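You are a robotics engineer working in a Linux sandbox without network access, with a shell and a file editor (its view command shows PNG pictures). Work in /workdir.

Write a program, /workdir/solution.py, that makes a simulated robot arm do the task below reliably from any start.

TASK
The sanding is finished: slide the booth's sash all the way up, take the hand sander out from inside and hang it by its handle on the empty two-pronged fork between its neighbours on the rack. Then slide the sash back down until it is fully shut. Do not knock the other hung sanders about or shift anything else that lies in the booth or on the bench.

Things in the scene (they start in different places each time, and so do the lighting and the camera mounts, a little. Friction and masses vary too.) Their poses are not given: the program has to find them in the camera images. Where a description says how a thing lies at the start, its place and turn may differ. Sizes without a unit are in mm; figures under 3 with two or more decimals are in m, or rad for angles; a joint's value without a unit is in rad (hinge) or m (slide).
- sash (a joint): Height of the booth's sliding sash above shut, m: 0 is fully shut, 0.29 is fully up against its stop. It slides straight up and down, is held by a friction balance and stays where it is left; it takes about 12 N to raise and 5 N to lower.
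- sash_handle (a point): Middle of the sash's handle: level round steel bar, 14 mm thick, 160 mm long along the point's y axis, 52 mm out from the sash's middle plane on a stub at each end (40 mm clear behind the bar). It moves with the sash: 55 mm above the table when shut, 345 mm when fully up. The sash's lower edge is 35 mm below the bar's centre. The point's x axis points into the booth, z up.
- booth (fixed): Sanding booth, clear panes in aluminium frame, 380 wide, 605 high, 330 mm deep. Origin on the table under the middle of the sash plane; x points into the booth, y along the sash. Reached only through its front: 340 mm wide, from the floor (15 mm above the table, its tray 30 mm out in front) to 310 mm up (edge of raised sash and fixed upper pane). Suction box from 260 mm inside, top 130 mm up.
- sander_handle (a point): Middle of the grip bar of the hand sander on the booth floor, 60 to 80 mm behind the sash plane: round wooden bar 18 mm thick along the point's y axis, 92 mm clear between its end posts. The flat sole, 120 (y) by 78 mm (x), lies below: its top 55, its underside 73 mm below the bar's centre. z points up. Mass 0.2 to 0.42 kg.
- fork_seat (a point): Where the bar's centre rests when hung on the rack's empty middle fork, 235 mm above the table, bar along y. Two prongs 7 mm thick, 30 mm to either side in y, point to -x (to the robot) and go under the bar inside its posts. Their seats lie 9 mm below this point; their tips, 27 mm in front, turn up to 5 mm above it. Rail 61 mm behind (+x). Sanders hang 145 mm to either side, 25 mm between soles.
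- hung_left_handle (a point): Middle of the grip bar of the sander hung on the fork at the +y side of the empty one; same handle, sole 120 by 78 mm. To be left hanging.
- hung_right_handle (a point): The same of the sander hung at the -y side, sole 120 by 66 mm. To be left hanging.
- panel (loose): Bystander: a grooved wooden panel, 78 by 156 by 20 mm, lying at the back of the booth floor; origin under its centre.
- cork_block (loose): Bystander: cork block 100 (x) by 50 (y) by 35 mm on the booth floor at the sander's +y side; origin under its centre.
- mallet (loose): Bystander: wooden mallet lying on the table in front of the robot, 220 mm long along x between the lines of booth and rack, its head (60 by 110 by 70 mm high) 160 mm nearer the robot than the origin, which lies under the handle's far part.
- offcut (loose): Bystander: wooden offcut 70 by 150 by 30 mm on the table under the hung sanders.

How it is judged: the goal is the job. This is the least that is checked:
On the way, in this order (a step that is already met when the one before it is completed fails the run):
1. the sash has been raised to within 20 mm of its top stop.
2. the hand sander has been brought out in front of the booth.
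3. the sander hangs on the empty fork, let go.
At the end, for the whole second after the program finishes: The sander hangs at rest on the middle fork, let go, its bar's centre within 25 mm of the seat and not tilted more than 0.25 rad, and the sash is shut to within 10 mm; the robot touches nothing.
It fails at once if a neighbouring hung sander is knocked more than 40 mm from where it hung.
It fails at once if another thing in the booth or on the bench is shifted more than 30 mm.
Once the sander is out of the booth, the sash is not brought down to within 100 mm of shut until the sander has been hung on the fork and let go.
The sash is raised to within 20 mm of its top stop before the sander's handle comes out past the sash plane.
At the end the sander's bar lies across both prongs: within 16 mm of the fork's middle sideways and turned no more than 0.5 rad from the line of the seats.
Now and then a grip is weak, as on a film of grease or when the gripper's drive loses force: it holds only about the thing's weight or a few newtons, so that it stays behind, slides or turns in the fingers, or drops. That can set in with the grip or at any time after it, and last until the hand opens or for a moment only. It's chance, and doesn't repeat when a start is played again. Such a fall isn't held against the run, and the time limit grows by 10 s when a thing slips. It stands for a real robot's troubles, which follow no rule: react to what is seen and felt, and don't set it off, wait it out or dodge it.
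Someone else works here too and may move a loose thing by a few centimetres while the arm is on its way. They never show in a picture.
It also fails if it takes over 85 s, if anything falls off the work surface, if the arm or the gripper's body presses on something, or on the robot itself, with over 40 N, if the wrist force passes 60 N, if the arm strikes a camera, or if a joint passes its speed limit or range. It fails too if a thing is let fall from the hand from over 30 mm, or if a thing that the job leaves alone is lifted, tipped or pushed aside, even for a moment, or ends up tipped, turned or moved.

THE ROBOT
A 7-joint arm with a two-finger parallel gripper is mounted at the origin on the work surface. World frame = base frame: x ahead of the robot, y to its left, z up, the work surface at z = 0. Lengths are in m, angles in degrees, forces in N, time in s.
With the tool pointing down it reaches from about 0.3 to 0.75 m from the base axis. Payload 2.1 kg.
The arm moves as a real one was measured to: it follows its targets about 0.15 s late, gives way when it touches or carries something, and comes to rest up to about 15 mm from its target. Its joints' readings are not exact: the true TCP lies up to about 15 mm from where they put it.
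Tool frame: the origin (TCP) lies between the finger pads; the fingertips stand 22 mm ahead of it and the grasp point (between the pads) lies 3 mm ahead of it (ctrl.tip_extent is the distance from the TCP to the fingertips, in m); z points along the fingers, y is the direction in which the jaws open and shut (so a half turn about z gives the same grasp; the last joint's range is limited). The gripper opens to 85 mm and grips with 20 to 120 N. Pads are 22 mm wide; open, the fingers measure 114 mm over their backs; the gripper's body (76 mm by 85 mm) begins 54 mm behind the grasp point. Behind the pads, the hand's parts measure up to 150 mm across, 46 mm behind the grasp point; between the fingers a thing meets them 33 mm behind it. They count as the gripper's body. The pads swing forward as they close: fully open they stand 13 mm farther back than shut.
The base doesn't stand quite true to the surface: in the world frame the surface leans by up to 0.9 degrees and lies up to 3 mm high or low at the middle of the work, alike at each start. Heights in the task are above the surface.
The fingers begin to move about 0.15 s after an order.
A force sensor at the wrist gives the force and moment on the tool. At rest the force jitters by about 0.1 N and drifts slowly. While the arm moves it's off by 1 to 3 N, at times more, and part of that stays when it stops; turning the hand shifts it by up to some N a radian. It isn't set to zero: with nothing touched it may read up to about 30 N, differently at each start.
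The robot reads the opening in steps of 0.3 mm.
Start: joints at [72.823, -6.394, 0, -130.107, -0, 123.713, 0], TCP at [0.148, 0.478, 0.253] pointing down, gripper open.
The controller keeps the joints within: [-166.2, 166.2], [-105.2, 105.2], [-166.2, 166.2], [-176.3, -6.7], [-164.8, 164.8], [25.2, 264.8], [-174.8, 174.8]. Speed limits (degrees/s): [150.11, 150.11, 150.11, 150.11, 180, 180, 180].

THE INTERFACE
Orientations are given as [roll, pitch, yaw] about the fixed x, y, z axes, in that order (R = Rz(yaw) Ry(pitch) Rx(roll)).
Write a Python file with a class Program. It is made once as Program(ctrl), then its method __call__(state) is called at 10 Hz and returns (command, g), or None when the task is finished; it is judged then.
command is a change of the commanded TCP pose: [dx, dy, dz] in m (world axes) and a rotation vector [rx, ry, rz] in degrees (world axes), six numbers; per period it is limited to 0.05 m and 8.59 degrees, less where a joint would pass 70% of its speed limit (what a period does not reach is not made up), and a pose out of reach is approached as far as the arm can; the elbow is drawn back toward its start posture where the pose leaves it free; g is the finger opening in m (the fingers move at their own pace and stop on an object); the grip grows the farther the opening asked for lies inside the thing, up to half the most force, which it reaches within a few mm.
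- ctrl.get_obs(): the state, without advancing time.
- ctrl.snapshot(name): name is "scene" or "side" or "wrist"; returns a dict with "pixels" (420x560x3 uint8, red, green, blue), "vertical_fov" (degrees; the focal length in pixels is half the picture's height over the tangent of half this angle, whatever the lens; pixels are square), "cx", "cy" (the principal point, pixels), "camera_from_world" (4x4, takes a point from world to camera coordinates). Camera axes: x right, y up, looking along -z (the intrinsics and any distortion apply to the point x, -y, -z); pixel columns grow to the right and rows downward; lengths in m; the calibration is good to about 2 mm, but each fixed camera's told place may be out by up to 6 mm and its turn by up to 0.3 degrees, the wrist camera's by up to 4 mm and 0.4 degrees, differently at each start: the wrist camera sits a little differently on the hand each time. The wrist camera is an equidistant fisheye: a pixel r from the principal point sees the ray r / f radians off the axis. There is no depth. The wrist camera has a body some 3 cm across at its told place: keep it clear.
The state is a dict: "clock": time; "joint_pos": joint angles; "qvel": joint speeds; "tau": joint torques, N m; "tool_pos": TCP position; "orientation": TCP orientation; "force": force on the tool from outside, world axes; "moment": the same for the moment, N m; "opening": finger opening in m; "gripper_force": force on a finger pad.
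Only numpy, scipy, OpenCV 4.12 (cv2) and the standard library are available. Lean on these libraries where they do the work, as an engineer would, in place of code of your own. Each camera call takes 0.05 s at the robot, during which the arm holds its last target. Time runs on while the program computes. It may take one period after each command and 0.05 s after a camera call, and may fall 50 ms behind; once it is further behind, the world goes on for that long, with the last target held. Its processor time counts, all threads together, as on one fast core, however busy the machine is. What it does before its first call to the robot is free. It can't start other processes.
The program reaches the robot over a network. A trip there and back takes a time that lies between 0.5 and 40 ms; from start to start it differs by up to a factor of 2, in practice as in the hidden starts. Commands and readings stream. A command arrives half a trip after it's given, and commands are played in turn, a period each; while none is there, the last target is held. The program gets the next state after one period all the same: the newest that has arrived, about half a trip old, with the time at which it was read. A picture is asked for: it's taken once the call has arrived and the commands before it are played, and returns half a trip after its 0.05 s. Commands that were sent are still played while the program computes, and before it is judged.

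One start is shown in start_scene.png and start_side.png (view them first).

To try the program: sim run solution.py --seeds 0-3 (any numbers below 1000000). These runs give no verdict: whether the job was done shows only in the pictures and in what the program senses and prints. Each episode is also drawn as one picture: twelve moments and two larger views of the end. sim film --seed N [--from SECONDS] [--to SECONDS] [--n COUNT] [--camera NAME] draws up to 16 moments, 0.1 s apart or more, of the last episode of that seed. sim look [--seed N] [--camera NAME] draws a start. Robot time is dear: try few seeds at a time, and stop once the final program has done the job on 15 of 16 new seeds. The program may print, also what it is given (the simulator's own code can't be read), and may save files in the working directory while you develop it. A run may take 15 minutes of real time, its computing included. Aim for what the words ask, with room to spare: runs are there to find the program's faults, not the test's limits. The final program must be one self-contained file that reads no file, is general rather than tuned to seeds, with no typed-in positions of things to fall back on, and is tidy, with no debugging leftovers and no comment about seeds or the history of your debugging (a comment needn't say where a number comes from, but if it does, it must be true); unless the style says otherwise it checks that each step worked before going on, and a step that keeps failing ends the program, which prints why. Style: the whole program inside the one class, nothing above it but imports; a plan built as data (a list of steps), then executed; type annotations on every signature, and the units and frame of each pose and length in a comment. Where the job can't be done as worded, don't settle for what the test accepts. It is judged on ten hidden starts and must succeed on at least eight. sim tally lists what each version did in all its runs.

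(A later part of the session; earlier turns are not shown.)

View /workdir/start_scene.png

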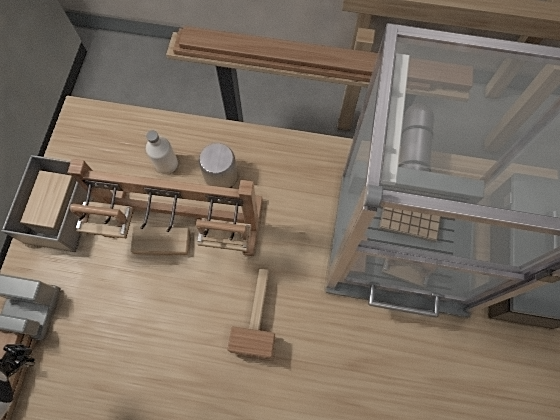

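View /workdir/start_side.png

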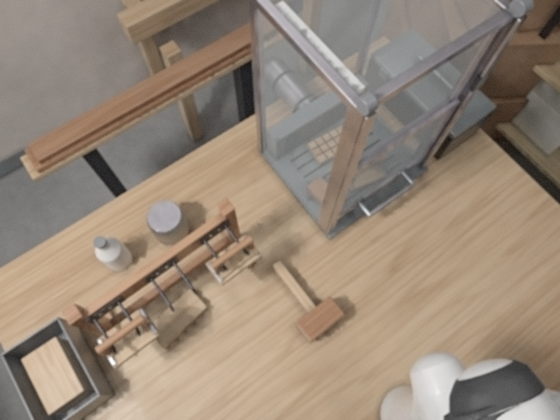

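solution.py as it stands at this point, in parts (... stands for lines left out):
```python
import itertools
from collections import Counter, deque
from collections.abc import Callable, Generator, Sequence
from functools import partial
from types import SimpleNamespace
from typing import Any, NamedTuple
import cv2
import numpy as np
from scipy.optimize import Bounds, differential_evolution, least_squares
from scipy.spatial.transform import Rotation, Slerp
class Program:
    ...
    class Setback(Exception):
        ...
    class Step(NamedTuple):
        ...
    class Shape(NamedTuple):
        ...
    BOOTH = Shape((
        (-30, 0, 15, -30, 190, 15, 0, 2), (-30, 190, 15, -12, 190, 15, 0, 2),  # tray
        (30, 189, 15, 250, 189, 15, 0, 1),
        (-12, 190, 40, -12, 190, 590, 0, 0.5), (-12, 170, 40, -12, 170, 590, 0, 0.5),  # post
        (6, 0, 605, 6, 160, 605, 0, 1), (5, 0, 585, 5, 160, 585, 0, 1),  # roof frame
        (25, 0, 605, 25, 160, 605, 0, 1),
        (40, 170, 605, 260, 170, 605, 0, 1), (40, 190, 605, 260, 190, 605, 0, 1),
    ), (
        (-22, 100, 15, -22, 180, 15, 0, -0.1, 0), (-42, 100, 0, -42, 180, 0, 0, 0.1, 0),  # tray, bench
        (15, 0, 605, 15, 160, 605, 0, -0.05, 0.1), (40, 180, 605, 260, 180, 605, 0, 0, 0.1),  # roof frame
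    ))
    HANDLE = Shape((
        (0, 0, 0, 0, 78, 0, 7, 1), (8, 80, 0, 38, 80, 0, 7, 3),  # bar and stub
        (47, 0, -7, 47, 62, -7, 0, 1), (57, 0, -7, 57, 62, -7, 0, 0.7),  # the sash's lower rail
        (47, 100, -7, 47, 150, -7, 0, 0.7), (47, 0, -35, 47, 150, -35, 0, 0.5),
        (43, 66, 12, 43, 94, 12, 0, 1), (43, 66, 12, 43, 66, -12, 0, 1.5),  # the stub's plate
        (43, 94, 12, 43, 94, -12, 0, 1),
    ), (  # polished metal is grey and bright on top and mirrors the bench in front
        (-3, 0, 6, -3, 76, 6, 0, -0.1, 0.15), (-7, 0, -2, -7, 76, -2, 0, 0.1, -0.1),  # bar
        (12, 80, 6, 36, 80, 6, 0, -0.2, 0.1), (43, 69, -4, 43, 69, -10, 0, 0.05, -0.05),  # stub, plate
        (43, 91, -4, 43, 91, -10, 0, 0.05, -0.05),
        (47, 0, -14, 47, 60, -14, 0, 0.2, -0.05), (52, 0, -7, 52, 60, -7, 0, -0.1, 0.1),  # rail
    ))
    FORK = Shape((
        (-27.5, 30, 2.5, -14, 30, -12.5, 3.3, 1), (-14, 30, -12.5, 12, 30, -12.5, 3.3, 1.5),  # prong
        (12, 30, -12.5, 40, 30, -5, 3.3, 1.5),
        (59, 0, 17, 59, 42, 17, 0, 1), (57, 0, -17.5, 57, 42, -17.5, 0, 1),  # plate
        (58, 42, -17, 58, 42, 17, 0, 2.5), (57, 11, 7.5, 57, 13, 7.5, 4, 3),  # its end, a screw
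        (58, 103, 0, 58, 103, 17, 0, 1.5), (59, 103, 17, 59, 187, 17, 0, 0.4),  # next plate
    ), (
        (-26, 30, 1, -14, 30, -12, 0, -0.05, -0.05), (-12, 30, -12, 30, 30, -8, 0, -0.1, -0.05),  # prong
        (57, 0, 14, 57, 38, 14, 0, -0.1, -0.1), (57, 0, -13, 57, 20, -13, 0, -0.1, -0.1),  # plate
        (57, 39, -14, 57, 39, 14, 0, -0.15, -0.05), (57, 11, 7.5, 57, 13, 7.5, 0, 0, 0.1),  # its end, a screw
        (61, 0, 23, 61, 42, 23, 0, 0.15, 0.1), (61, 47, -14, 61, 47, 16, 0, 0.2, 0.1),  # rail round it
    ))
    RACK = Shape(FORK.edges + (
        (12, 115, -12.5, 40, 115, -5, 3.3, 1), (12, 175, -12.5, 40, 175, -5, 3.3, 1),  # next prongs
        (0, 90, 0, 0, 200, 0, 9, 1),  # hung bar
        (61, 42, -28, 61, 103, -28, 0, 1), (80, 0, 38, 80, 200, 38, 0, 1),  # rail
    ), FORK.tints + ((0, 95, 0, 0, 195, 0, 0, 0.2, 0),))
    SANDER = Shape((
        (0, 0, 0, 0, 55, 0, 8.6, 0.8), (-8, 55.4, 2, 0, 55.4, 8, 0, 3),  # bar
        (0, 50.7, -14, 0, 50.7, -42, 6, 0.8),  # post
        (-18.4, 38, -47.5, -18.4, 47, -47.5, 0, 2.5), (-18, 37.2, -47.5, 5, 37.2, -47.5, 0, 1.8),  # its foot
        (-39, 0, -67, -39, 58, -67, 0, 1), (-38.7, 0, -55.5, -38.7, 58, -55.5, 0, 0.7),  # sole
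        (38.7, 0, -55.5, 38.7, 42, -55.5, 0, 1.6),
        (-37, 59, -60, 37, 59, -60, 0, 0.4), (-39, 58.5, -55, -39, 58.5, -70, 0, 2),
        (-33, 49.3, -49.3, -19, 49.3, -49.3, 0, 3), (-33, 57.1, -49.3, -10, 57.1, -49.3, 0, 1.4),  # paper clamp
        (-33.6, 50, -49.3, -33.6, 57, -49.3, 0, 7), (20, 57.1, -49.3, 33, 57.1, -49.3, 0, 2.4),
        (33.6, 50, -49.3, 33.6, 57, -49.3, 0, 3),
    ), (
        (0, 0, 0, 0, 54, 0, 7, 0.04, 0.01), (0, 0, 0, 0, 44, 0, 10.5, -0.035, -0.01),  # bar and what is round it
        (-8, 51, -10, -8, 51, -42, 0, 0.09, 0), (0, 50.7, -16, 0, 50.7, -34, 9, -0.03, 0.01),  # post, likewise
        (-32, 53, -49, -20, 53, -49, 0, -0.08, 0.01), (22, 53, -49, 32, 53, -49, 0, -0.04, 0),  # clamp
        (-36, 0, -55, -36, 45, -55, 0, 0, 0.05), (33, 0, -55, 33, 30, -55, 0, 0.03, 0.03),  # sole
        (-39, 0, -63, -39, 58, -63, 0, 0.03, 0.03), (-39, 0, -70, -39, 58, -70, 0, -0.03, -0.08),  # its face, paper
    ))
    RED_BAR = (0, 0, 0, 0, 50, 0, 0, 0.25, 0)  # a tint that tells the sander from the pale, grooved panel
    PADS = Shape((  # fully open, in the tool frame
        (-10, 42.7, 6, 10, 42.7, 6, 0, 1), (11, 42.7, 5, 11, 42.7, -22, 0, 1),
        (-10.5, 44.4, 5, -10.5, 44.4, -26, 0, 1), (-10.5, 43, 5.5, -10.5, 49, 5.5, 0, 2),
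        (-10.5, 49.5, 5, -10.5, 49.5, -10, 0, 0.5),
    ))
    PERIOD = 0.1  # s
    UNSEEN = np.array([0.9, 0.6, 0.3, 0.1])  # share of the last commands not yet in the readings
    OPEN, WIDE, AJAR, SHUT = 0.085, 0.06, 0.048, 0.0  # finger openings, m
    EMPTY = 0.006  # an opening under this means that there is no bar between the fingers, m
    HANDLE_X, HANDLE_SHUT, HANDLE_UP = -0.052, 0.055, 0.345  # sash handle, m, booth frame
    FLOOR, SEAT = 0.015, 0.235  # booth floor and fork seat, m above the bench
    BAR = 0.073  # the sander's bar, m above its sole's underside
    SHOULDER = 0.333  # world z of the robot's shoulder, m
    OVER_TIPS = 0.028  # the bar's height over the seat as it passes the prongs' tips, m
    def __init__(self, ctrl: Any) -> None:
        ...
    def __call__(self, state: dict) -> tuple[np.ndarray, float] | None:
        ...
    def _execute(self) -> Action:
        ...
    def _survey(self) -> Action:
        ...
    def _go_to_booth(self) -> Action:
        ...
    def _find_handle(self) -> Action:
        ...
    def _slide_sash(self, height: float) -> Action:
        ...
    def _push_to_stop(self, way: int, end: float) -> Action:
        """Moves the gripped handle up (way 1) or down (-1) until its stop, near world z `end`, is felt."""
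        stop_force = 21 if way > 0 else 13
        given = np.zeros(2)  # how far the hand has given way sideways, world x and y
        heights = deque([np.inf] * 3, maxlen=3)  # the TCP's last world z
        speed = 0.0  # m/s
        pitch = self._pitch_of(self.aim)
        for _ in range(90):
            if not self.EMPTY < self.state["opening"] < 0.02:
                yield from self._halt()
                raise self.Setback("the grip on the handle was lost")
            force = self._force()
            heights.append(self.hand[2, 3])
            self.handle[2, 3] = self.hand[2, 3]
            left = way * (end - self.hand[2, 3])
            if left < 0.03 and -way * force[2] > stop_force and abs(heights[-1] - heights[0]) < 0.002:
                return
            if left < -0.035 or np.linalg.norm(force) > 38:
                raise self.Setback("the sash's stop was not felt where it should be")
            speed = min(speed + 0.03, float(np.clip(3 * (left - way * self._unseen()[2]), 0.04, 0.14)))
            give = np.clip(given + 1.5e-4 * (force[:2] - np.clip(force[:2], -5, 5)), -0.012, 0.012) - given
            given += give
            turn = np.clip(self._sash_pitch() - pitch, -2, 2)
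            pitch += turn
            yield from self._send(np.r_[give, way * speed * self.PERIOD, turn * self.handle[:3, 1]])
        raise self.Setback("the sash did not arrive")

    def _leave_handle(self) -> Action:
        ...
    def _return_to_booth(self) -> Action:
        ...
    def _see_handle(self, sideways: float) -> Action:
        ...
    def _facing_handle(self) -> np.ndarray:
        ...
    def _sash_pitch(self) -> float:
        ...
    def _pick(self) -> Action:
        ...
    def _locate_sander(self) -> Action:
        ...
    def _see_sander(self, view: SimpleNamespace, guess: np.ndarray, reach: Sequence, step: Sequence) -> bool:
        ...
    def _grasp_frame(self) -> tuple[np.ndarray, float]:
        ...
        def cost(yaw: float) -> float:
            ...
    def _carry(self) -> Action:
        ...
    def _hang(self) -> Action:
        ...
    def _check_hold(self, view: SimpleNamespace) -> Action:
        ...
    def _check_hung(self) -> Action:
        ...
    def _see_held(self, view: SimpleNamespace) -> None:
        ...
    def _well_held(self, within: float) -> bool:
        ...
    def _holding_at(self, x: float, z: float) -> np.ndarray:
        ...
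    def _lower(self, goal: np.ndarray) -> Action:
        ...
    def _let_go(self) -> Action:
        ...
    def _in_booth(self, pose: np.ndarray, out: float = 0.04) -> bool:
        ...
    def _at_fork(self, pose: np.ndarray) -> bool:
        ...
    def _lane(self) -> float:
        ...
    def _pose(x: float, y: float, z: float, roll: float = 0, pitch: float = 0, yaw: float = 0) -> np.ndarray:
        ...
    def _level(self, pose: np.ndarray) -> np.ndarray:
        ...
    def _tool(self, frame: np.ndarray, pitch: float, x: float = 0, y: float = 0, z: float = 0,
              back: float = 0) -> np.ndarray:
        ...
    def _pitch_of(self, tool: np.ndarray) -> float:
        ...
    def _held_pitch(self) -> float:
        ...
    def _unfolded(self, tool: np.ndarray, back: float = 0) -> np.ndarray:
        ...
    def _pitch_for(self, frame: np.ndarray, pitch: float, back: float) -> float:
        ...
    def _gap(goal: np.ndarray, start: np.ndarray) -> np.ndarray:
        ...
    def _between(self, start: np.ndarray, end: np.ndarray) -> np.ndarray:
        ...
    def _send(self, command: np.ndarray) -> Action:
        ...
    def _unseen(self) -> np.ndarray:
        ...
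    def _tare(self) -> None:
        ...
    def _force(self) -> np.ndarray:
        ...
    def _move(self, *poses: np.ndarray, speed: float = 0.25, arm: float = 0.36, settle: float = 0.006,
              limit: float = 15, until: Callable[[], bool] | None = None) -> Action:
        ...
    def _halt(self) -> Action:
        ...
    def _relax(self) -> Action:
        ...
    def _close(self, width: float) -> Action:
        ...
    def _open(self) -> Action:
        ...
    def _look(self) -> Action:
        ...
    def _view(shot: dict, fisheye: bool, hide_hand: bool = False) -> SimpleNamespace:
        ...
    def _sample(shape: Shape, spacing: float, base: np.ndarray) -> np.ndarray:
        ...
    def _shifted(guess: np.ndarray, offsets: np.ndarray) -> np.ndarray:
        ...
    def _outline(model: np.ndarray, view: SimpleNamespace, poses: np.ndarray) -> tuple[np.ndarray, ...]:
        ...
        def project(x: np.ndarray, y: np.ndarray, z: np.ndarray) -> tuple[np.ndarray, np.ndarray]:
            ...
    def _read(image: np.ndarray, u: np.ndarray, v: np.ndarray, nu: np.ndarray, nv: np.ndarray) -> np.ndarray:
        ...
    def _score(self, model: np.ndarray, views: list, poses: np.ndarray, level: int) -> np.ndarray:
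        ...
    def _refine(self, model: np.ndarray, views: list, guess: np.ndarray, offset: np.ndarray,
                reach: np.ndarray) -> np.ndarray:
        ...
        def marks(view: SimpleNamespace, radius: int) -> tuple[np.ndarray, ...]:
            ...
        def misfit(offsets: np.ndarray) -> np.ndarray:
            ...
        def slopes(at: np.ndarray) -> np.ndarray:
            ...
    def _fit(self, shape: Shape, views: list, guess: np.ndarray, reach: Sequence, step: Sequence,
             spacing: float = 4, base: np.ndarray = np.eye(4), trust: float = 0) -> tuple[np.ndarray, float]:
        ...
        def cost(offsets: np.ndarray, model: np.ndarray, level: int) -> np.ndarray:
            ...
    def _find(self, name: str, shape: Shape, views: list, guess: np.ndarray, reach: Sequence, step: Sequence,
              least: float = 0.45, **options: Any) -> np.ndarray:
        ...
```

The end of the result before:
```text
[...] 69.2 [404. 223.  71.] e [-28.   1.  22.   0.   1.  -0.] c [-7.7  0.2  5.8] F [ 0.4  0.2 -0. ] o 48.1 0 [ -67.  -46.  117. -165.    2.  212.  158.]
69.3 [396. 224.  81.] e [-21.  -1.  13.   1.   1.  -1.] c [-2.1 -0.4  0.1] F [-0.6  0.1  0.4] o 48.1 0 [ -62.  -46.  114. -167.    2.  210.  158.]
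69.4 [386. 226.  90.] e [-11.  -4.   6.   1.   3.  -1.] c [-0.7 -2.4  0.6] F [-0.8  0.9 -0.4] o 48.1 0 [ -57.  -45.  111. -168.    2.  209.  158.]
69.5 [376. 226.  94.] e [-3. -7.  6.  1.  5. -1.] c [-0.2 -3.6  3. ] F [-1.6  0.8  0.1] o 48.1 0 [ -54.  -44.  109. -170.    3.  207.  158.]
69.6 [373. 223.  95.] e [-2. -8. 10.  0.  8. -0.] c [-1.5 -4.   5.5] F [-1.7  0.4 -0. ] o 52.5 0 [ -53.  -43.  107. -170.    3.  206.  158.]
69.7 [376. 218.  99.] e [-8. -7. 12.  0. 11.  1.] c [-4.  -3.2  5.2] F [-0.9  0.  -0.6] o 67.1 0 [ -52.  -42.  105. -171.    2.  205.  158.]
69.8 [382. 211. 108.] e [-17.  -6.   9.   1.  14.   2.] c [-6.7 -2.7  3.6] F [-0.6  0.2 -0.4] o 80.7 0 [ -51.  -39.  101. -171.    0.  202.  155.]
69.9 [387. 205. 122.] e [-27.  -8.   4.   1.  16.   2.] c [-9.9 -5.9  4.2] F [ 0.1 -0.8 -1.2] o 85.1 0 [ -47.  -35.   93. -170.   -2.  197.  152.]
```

```bash
cd /workdir && python - <<'E'
s=open('solution.py').read()
def rep(a,b):
    global s
    assert s.count(a)==1,(s.count(a),a)
    s=s.replace(a,b)
rep('''            if left < 0.03 and -way * force[2] > stop_force and abs(heights[-1] - heights[0]) < 0.002:
                return
''','''            stalled = abs(heights[-1] - heights[0]) < 0.002
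            if left < 0.03 and -way * force[2] > (stop_force if stalled else 28):
                return
''')
open('solution.py','w').write(s)
E
awk 'length>120{print FILENAME": "FNR}' solution.py; python -m pyflakes solution.py 2>&1 | head; sed -n 104,300p solution.py; sim run solution.py --seeds 100-103
```

```text
        (-10.5, 49.5, 5, -10.5, 49.5, -10, 0, 0.5),
    ))

    PERIOD = 0.1  # s
    UNSEEN = np.array([0.9, 0.6, 0.3, 0.1])  # share of the last commands not yet in the readings
    OPEN, WIDE, AJAR, SHUT = 0.085, 0.06, 0.048, 0.0  # finger openings, m
    EMPTY = 0.006  # an opening under this means that there is no bar between the fingers, m
    HANDLE_X, HANDLE_SHUT, HANDLE_UP = -0.052, 0.055, 0.345  # sash handle, m, booth frame
    FLOOR, SEAT = 0.015, 0.235  # booth floor and fork seat, m above the bench
    BAR = 0.073  # the sander's bar, m above its sole's underside
    SHOULDER = 0.333  # world z of the robot's shoulder, m
    OVER_TIPS = 0.028  # the bar's height over the seat as it passes the prongs' tips, m

    def __init__(self, ctrl: Any) -> None:
        self.ctrl = ctrl
        self.plan = [
            self.Step("survey", self._survey, "survey", 2),
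            self.Step("go to the booth", self._go_to_booth, "go to the booth", 2),
            self.Step("find the handle", self._find_handle, "find the handle", 2),
            self.Step("raise the sash", partial(self._slide_sash, self.HANDLE_UP), "find the handle", 4),
            self.Step("pick up the sander", self._pick, "pick up the sander", 4),
            self.Step("carry it to the rack", self._carry, "pick up the sander", 3),
            self.Step("hang it", self._hang, "pick up the sander", 4),
            self.Step("return to the booth", self._return_to_booth, "return to the booth", 2),
            self.Step("find the handle again", self._find_handle, "find the handle again", 2),
            self.Step("shut the sash", partial(self._slide_sash, self.HANDLE_SHUT), "find the handle again", 4),
        ]
        self.run = self._execute()
        self.state: dict = {}
        self.hand = np.eye(4)  # TCP pose as read
        self.aim = np.eye(4)  # TCP pose as wanted
        self.sent = deque([np.zeros(6)] * len(self.UNSEEN), maxlen=len(self.UNSEEN))
        self.grip = self.OPEN
        self.zero = np.zeros(3)  # force reading with nothing touched, world axes
        self.told_mount = self.mount = np.eye(4)  # wrist camera in the tool frame: told, measured
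        self.side = 1.0  # sign of the booth's y; the wrist camera is kept on that side of the hand
        self.booth = self.handle = self.fork = self.sander = np.eye(4)  # poses as last known
        self.held: np.ndarray | None = None  # the sander in the tool frame while it is gripped

    def __call__(self, state: dict) -> tuple[np.ndarray, float] | None:
        self.state = state
        self.hand = self._pose(*state["tool_pos"], *state["orientation"])
        return next(self.run, None)

    def _execute(self) -> Action:
        """Runs the plan; a step that keeps failing ends the program."""
        names = [step.name for step in self.plan]
        failures: Counter = Counter()
        index = 0
        while index < len(self.plan):
            step = self.plan[index]
            try:
                yield from step.action()
                index += 1
            except self.Setback as why:
                failures[step.name] += 1
                print(f"{self.state['clock']:.1f} s: could not {step.name}: {why}")
                if failures[step.name] >= step.tries:
                    print(f"Giving up: '{step.name}' failed {step.tries} times.")
                    return
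                index = names.index(step.resume)
        print("Done: the sander hangs on the fork and the sash is shut.")

    # ---------------------------------------------------------- steps: the sash

    def _survey(self) -> Action:
        """Finds booth and rack with the fixed cameras, and the wrist camera's true mount from the fingers."""
        self.aim = self.hand
        self._tare()
        yield from self._send(np.zeros(6))
        shot = self.ctrl.snapshot("wrist")
        self.told_mount = np.linalg.inv(shot["camera_from_world"] @ self.hand)
        pads = self._find("fingers", self.PADS, [self._view(shot, fisheye=True)], self.hand,
                          (6, 6, 6, 0.05, 0.05, 0.05), (1.5, 1.5, 2, 9, 9, 9), least=0.35, spacing=2)
        self.mount = np.linalg.inv(pads) @ self.hand @ self.told_mount

        views = [self._view(self.ctrl.snapshot(name), fisheye=False) for name in ("scene", "side")]
        ahead = self._pose(0.55, 0, 0)  # middle of the searched part of the bench
        self.booth = self._level(self._find("booth", self.BOOTH, views, ahead, (160, 420, 3, 0.5, 0.5, 16),
                                            (8, 12, 9, 9, 9, 4), least=0.3, spacing=20))
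        self.fork = self._level(self._find("rack", self.RACK, views, ahead @ self._pose(0, 0, self.SEAT),
                                           (160, 420, 3, 0.5, 0.5, 20), (8, 8, 9, 9, 9, 4), least=0.33, spacing=10))
        self.side = float(np.sign(self.booth[1, 3]))
        self.sander = self.booth @ self._pose(0.08, 0, self.FLOOR + self.BAR)  # says where to look for it

    def _go_to_booth(self) -> Action:
        """Goes to the booth and takes a first look for the handle, at whatever height the sash has been left."""
        path = [self._tool(self.booth, 52, -0.115, -0.02, 0.215)]
        if self.aim[1, 3] > 0.4:  # tipping the hand forward ahead of the base leaves the elbow clear of the sash
            front = min(self.booth[0, 3] - 0.12, self.fork[0, 3] - 0.09, 0.42)
            path.insert(0, self._tool(self._pose(front, 0.1, 0.33, 0, 0, 10), 65))
        yield from self._move(*path, speed=0.3, arm=0.26)
        self.handle = self.booth @ self._pose(self.HANDLE_X, 0, 0.105)  # middle of the searched heights
        yield from self._see_handle(28)

    def _find_handle(self) -> Action:
        """Measures the handle's place from close by; if it is not where expected, searches the sash's stroke."""
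        for height in (self.handle[2, 3], 0.27, 0.13):  # world z
            self.handle[2, 3] = height
            for _ in range(3):  # until it is seen near the middle of the searched range
                expected = self.handle
                yield from self._move(self._facing_handle())
                if not (yield from self._see_handle(21)):
                    break
                if np.linalg.norm((self.handle - expected)[:3, 3]) < 0.025:
                    return
        raise self.Setback("cannot see the sash handle")

    def _slide_sash(self, height: float) -> Action:
        """Takes the handle, slides it to its stop at `height` (booth frame) and lets go."""
        self.grip = self.AJAR
        pitch = self._sash_pitch()
        try:
            self._tare()
            yield from self._move(self._tool(self.handle, pitch, back=0.035), self._tool(self.handle, pitch),
                                  speed=0.1, settle=0.003)
            yield from self._close(0.014)
            yield from self._push_to_stop(1 if height == self.HANDLE_UP else -1, self.booth[2, 3] + height)
        except self.Setback:
            yield from self._leave_handle()
            raise
        stop = self.handle[2, 3]
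        yield from self._leave_handle()
        yield from self._find_handle()
        if abs(self.handle[2, 3] - stop) > 0.015:
            raise self.Setback("the handle is not where the hand stopped")

    def _push_to_stop(self, way: int, end: float) -> Action:
        """Moves the gripped handle up (way 1) or down (-1) until its stop, near world z `end`, is felt."""
        stop_force = 21 if way > 0 else 13
        given = np.zeros(2)  # how far the hand has given way sideways, world x and y
        heights = deque([np.inf] * 3, maxlen=3)  # the TCP's last world z
        speed = 0.0  # m/s
        pitch = self._pitch_of(self.aim)
        for _ in range(90):
            if not self.EMPTY < self.state["opening"] < 0.02:
                yield from self._halt()
                raise self.Setback("the grip on the handle was lost")
            force = self._force()
            heights.append(self.hand[2, 3])
            self.handle[2, 3] = self.hand[2, 3]
            left = way * (end - self.hand[2, 3])
            stalled = abs(heights[-1] - heights[0]) < 0.002
            if left < 0.03 and -way * force[2] > (stop_force if stalled else 28):
                return
            if left < -0.035 or np.linalg.norm(force) > 38:
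                raise self.Setback("the sash's stop was not felt where it should be")
            speed = min(speed + 0.03, float(np.clip(3 * (left - way * self._unseen()[2]), 0.04, 0.14)))
            give = np.clip(given + 1.5e-4 * (force[:2] - np.clip(force[:2], -5, 5)), -0.012, 0.012) - given
            given += give
            turn = np.clip(self._sash_pitch() - pitch, -2, 2)
            pitch += turn
            yield from self._send(np.r_[give, way * speed * self.PERIOD, turn * self.handle[:3, 1]])
        raise self.Setback("the sash did not arrive")

    def _leave_handle(self) -> Action:
        """Lets go of the handle and backs off."""
        yield from self._relax()
        yield from self._open()
        yield from self._move(self.aim @ self._pose(0, 0, -0.05), speed=0.15, settle=0.03)
        self.grip = self.OPEN

    def _return_to_booth(self) -> Action:
        """Crosses in front of rack and booth to the raised handle."""
        self.grip = self.OPEN
        yield from self._move(self._tool(self._pose(self._lane() - 0.04, 0, 0.41), 38), self._facing_handle())

    def _see_handle(self, sideways: float) -> Action:
        """Looks for the handle up to `sideways` mm beside and 75 mm above or below where it is thought to be.

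        Returns whether it was seen; if so, the booth is placed by it.
        """
        view = yield from self._look()
        found, score = self._fit(self.HANDLE, [view], self.handle, (sideways, sideways, 75, 0.7, 0.7, 2),
                                 (3.5, 3.5, 3.5, 9, 9, 9))
        if score < 0.45:
            return False
        self.handle = self._level(found)
        self.booth = self.handle @ self._pose(-self.HANDLE_X, 0, self.booth[2, 3] - self.handle[2, 3])
        return True

    def _facing_handle(self) -> np.ndarray:
        """TCP pose from which the wrist camera sees the whole handle between the open fingers."""
        return self._tool(self.handle, self._sash_pitch() + 3, 0, -0.03, 0.015, back=0.085)

    def _sash_pitch(self) -> float:
        """Pitch for the handle: steeper low down, to keep the wrist off the bench."""
        pitch = np.interp(self.handle[2, 3], (self.HANDLE_SHUT, self.HANDLE_UP), (45, 32))
        return self._pitch_for(self.handle, pitch, 0.035)

    # -------------------------------------------------------- steps: the sander

    def _pick(self) -> Action:
        """Finds the sander, wherever it stands, grips its bar in the middle and lifts it a little."""
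        if self.held is not None:
            return
        self.grip = self.WIDE
seed 100: ran (48.14 s, 2.29 s of it while the program computed)
  peaks (forces smoothed over 0.04 s; joint_speed as a share of its limit): {'wrist_N': 25.46, 'joint_speed': 0.72}
  printed:
    Done: the sander hangs on the fork and the sash is shut.
seed 101: ran (48.78 s, 1.92 s of it while the program computed)
  peaks (forces smoothed over 0.04 s; joint_speed as a share of its limit): {'wrist_N': 27.14, 'joint_speed': 0.72}
  printed:
    Done: the sander hangs on the fork and the sash is shut.
seed 102: ran (47.51 s, 2.26 s of it while the program computed)
  peaks (forces smoothed over 0.04 s; joint_speed as a share of its limit): {'wrist_N': 27.32, 'joint_speed': 0.67}
  printed:
    Done: the sander hangs on the fork and the sash is shut.
seed 103: ran (46.13 s, 1.97 s of it while the program computed)
  peaks (forces smoothed over 0.04 s; joint_speed as a share of its limit): {'wrist_N': 30.09, 'joint_speed': 0.73}
  printed:
    Done: the sander hangs on the fork and the sash is shut.
seed 100 drawn, picture: /workdir/pics/film_67_100.png
seed 101 drawn, picture: /workdir/pics/film_67_101.png
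seed 102 drawn, picture: /workdir/pics/film_67_102.png
seed 103 drawn, picture: /workdir/pics/film_67_103.png
4 run
```

View /workdir/pics/film_67_100.png

```bash
cd /workdir && cat > ends.py <<'E'
import sys,glob,cv2,numpy as np
ims=[]
for s in sys.argv[1:]:
    f=sorted(glob.glob(f'pics/film_*_{s}.png'),key=lambda x:int(x.split('_')[1]))[-1]
    im=cv2.imread(f);a=cv2.resize(im[450:675,900:1200],(600,450),interpolation=cv2.INTER_CUBIC)
    im=np.hstack([a,im[675:1125]]);cv2.putText(im,s,(5,440),0,1,(0,255,255),2);ims.append(im)
cv2.imwrite('ends.png',np.vstack(ims))
E
python ends.py 100 101 102 103; sim tally | tail -3
```

View /workdir/ends.png

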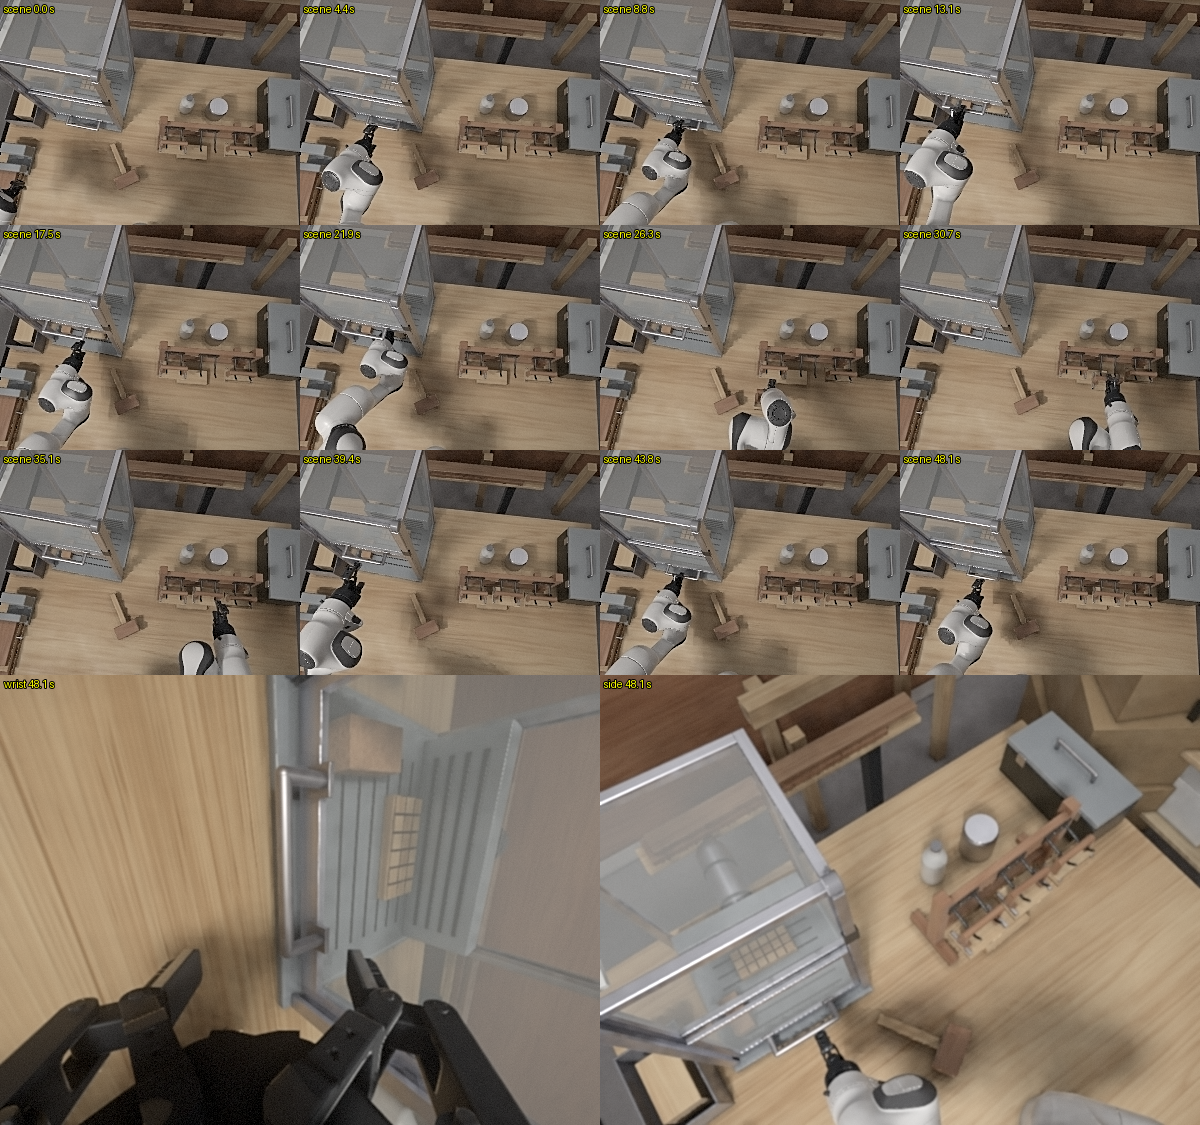

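```text
version 12, dev.py: 3 runs, on seeds 2,13,21; peak wrist force 28 N, highest fall 9 mm, largest shift of a thing to be left alone 0 mm
version 13, dev.py: 2 runs, on seeds 2,13; peak wrist force 28 N, highest fall 8 mm, largest shift of a thing to be left alone 0 mm
version 14, solution.py as it stands: 4 runs, on seeds 100-103; peak wrist force 30 N, highest fall 0 mm, largest shift of a thing to be left alone 0 mm
```

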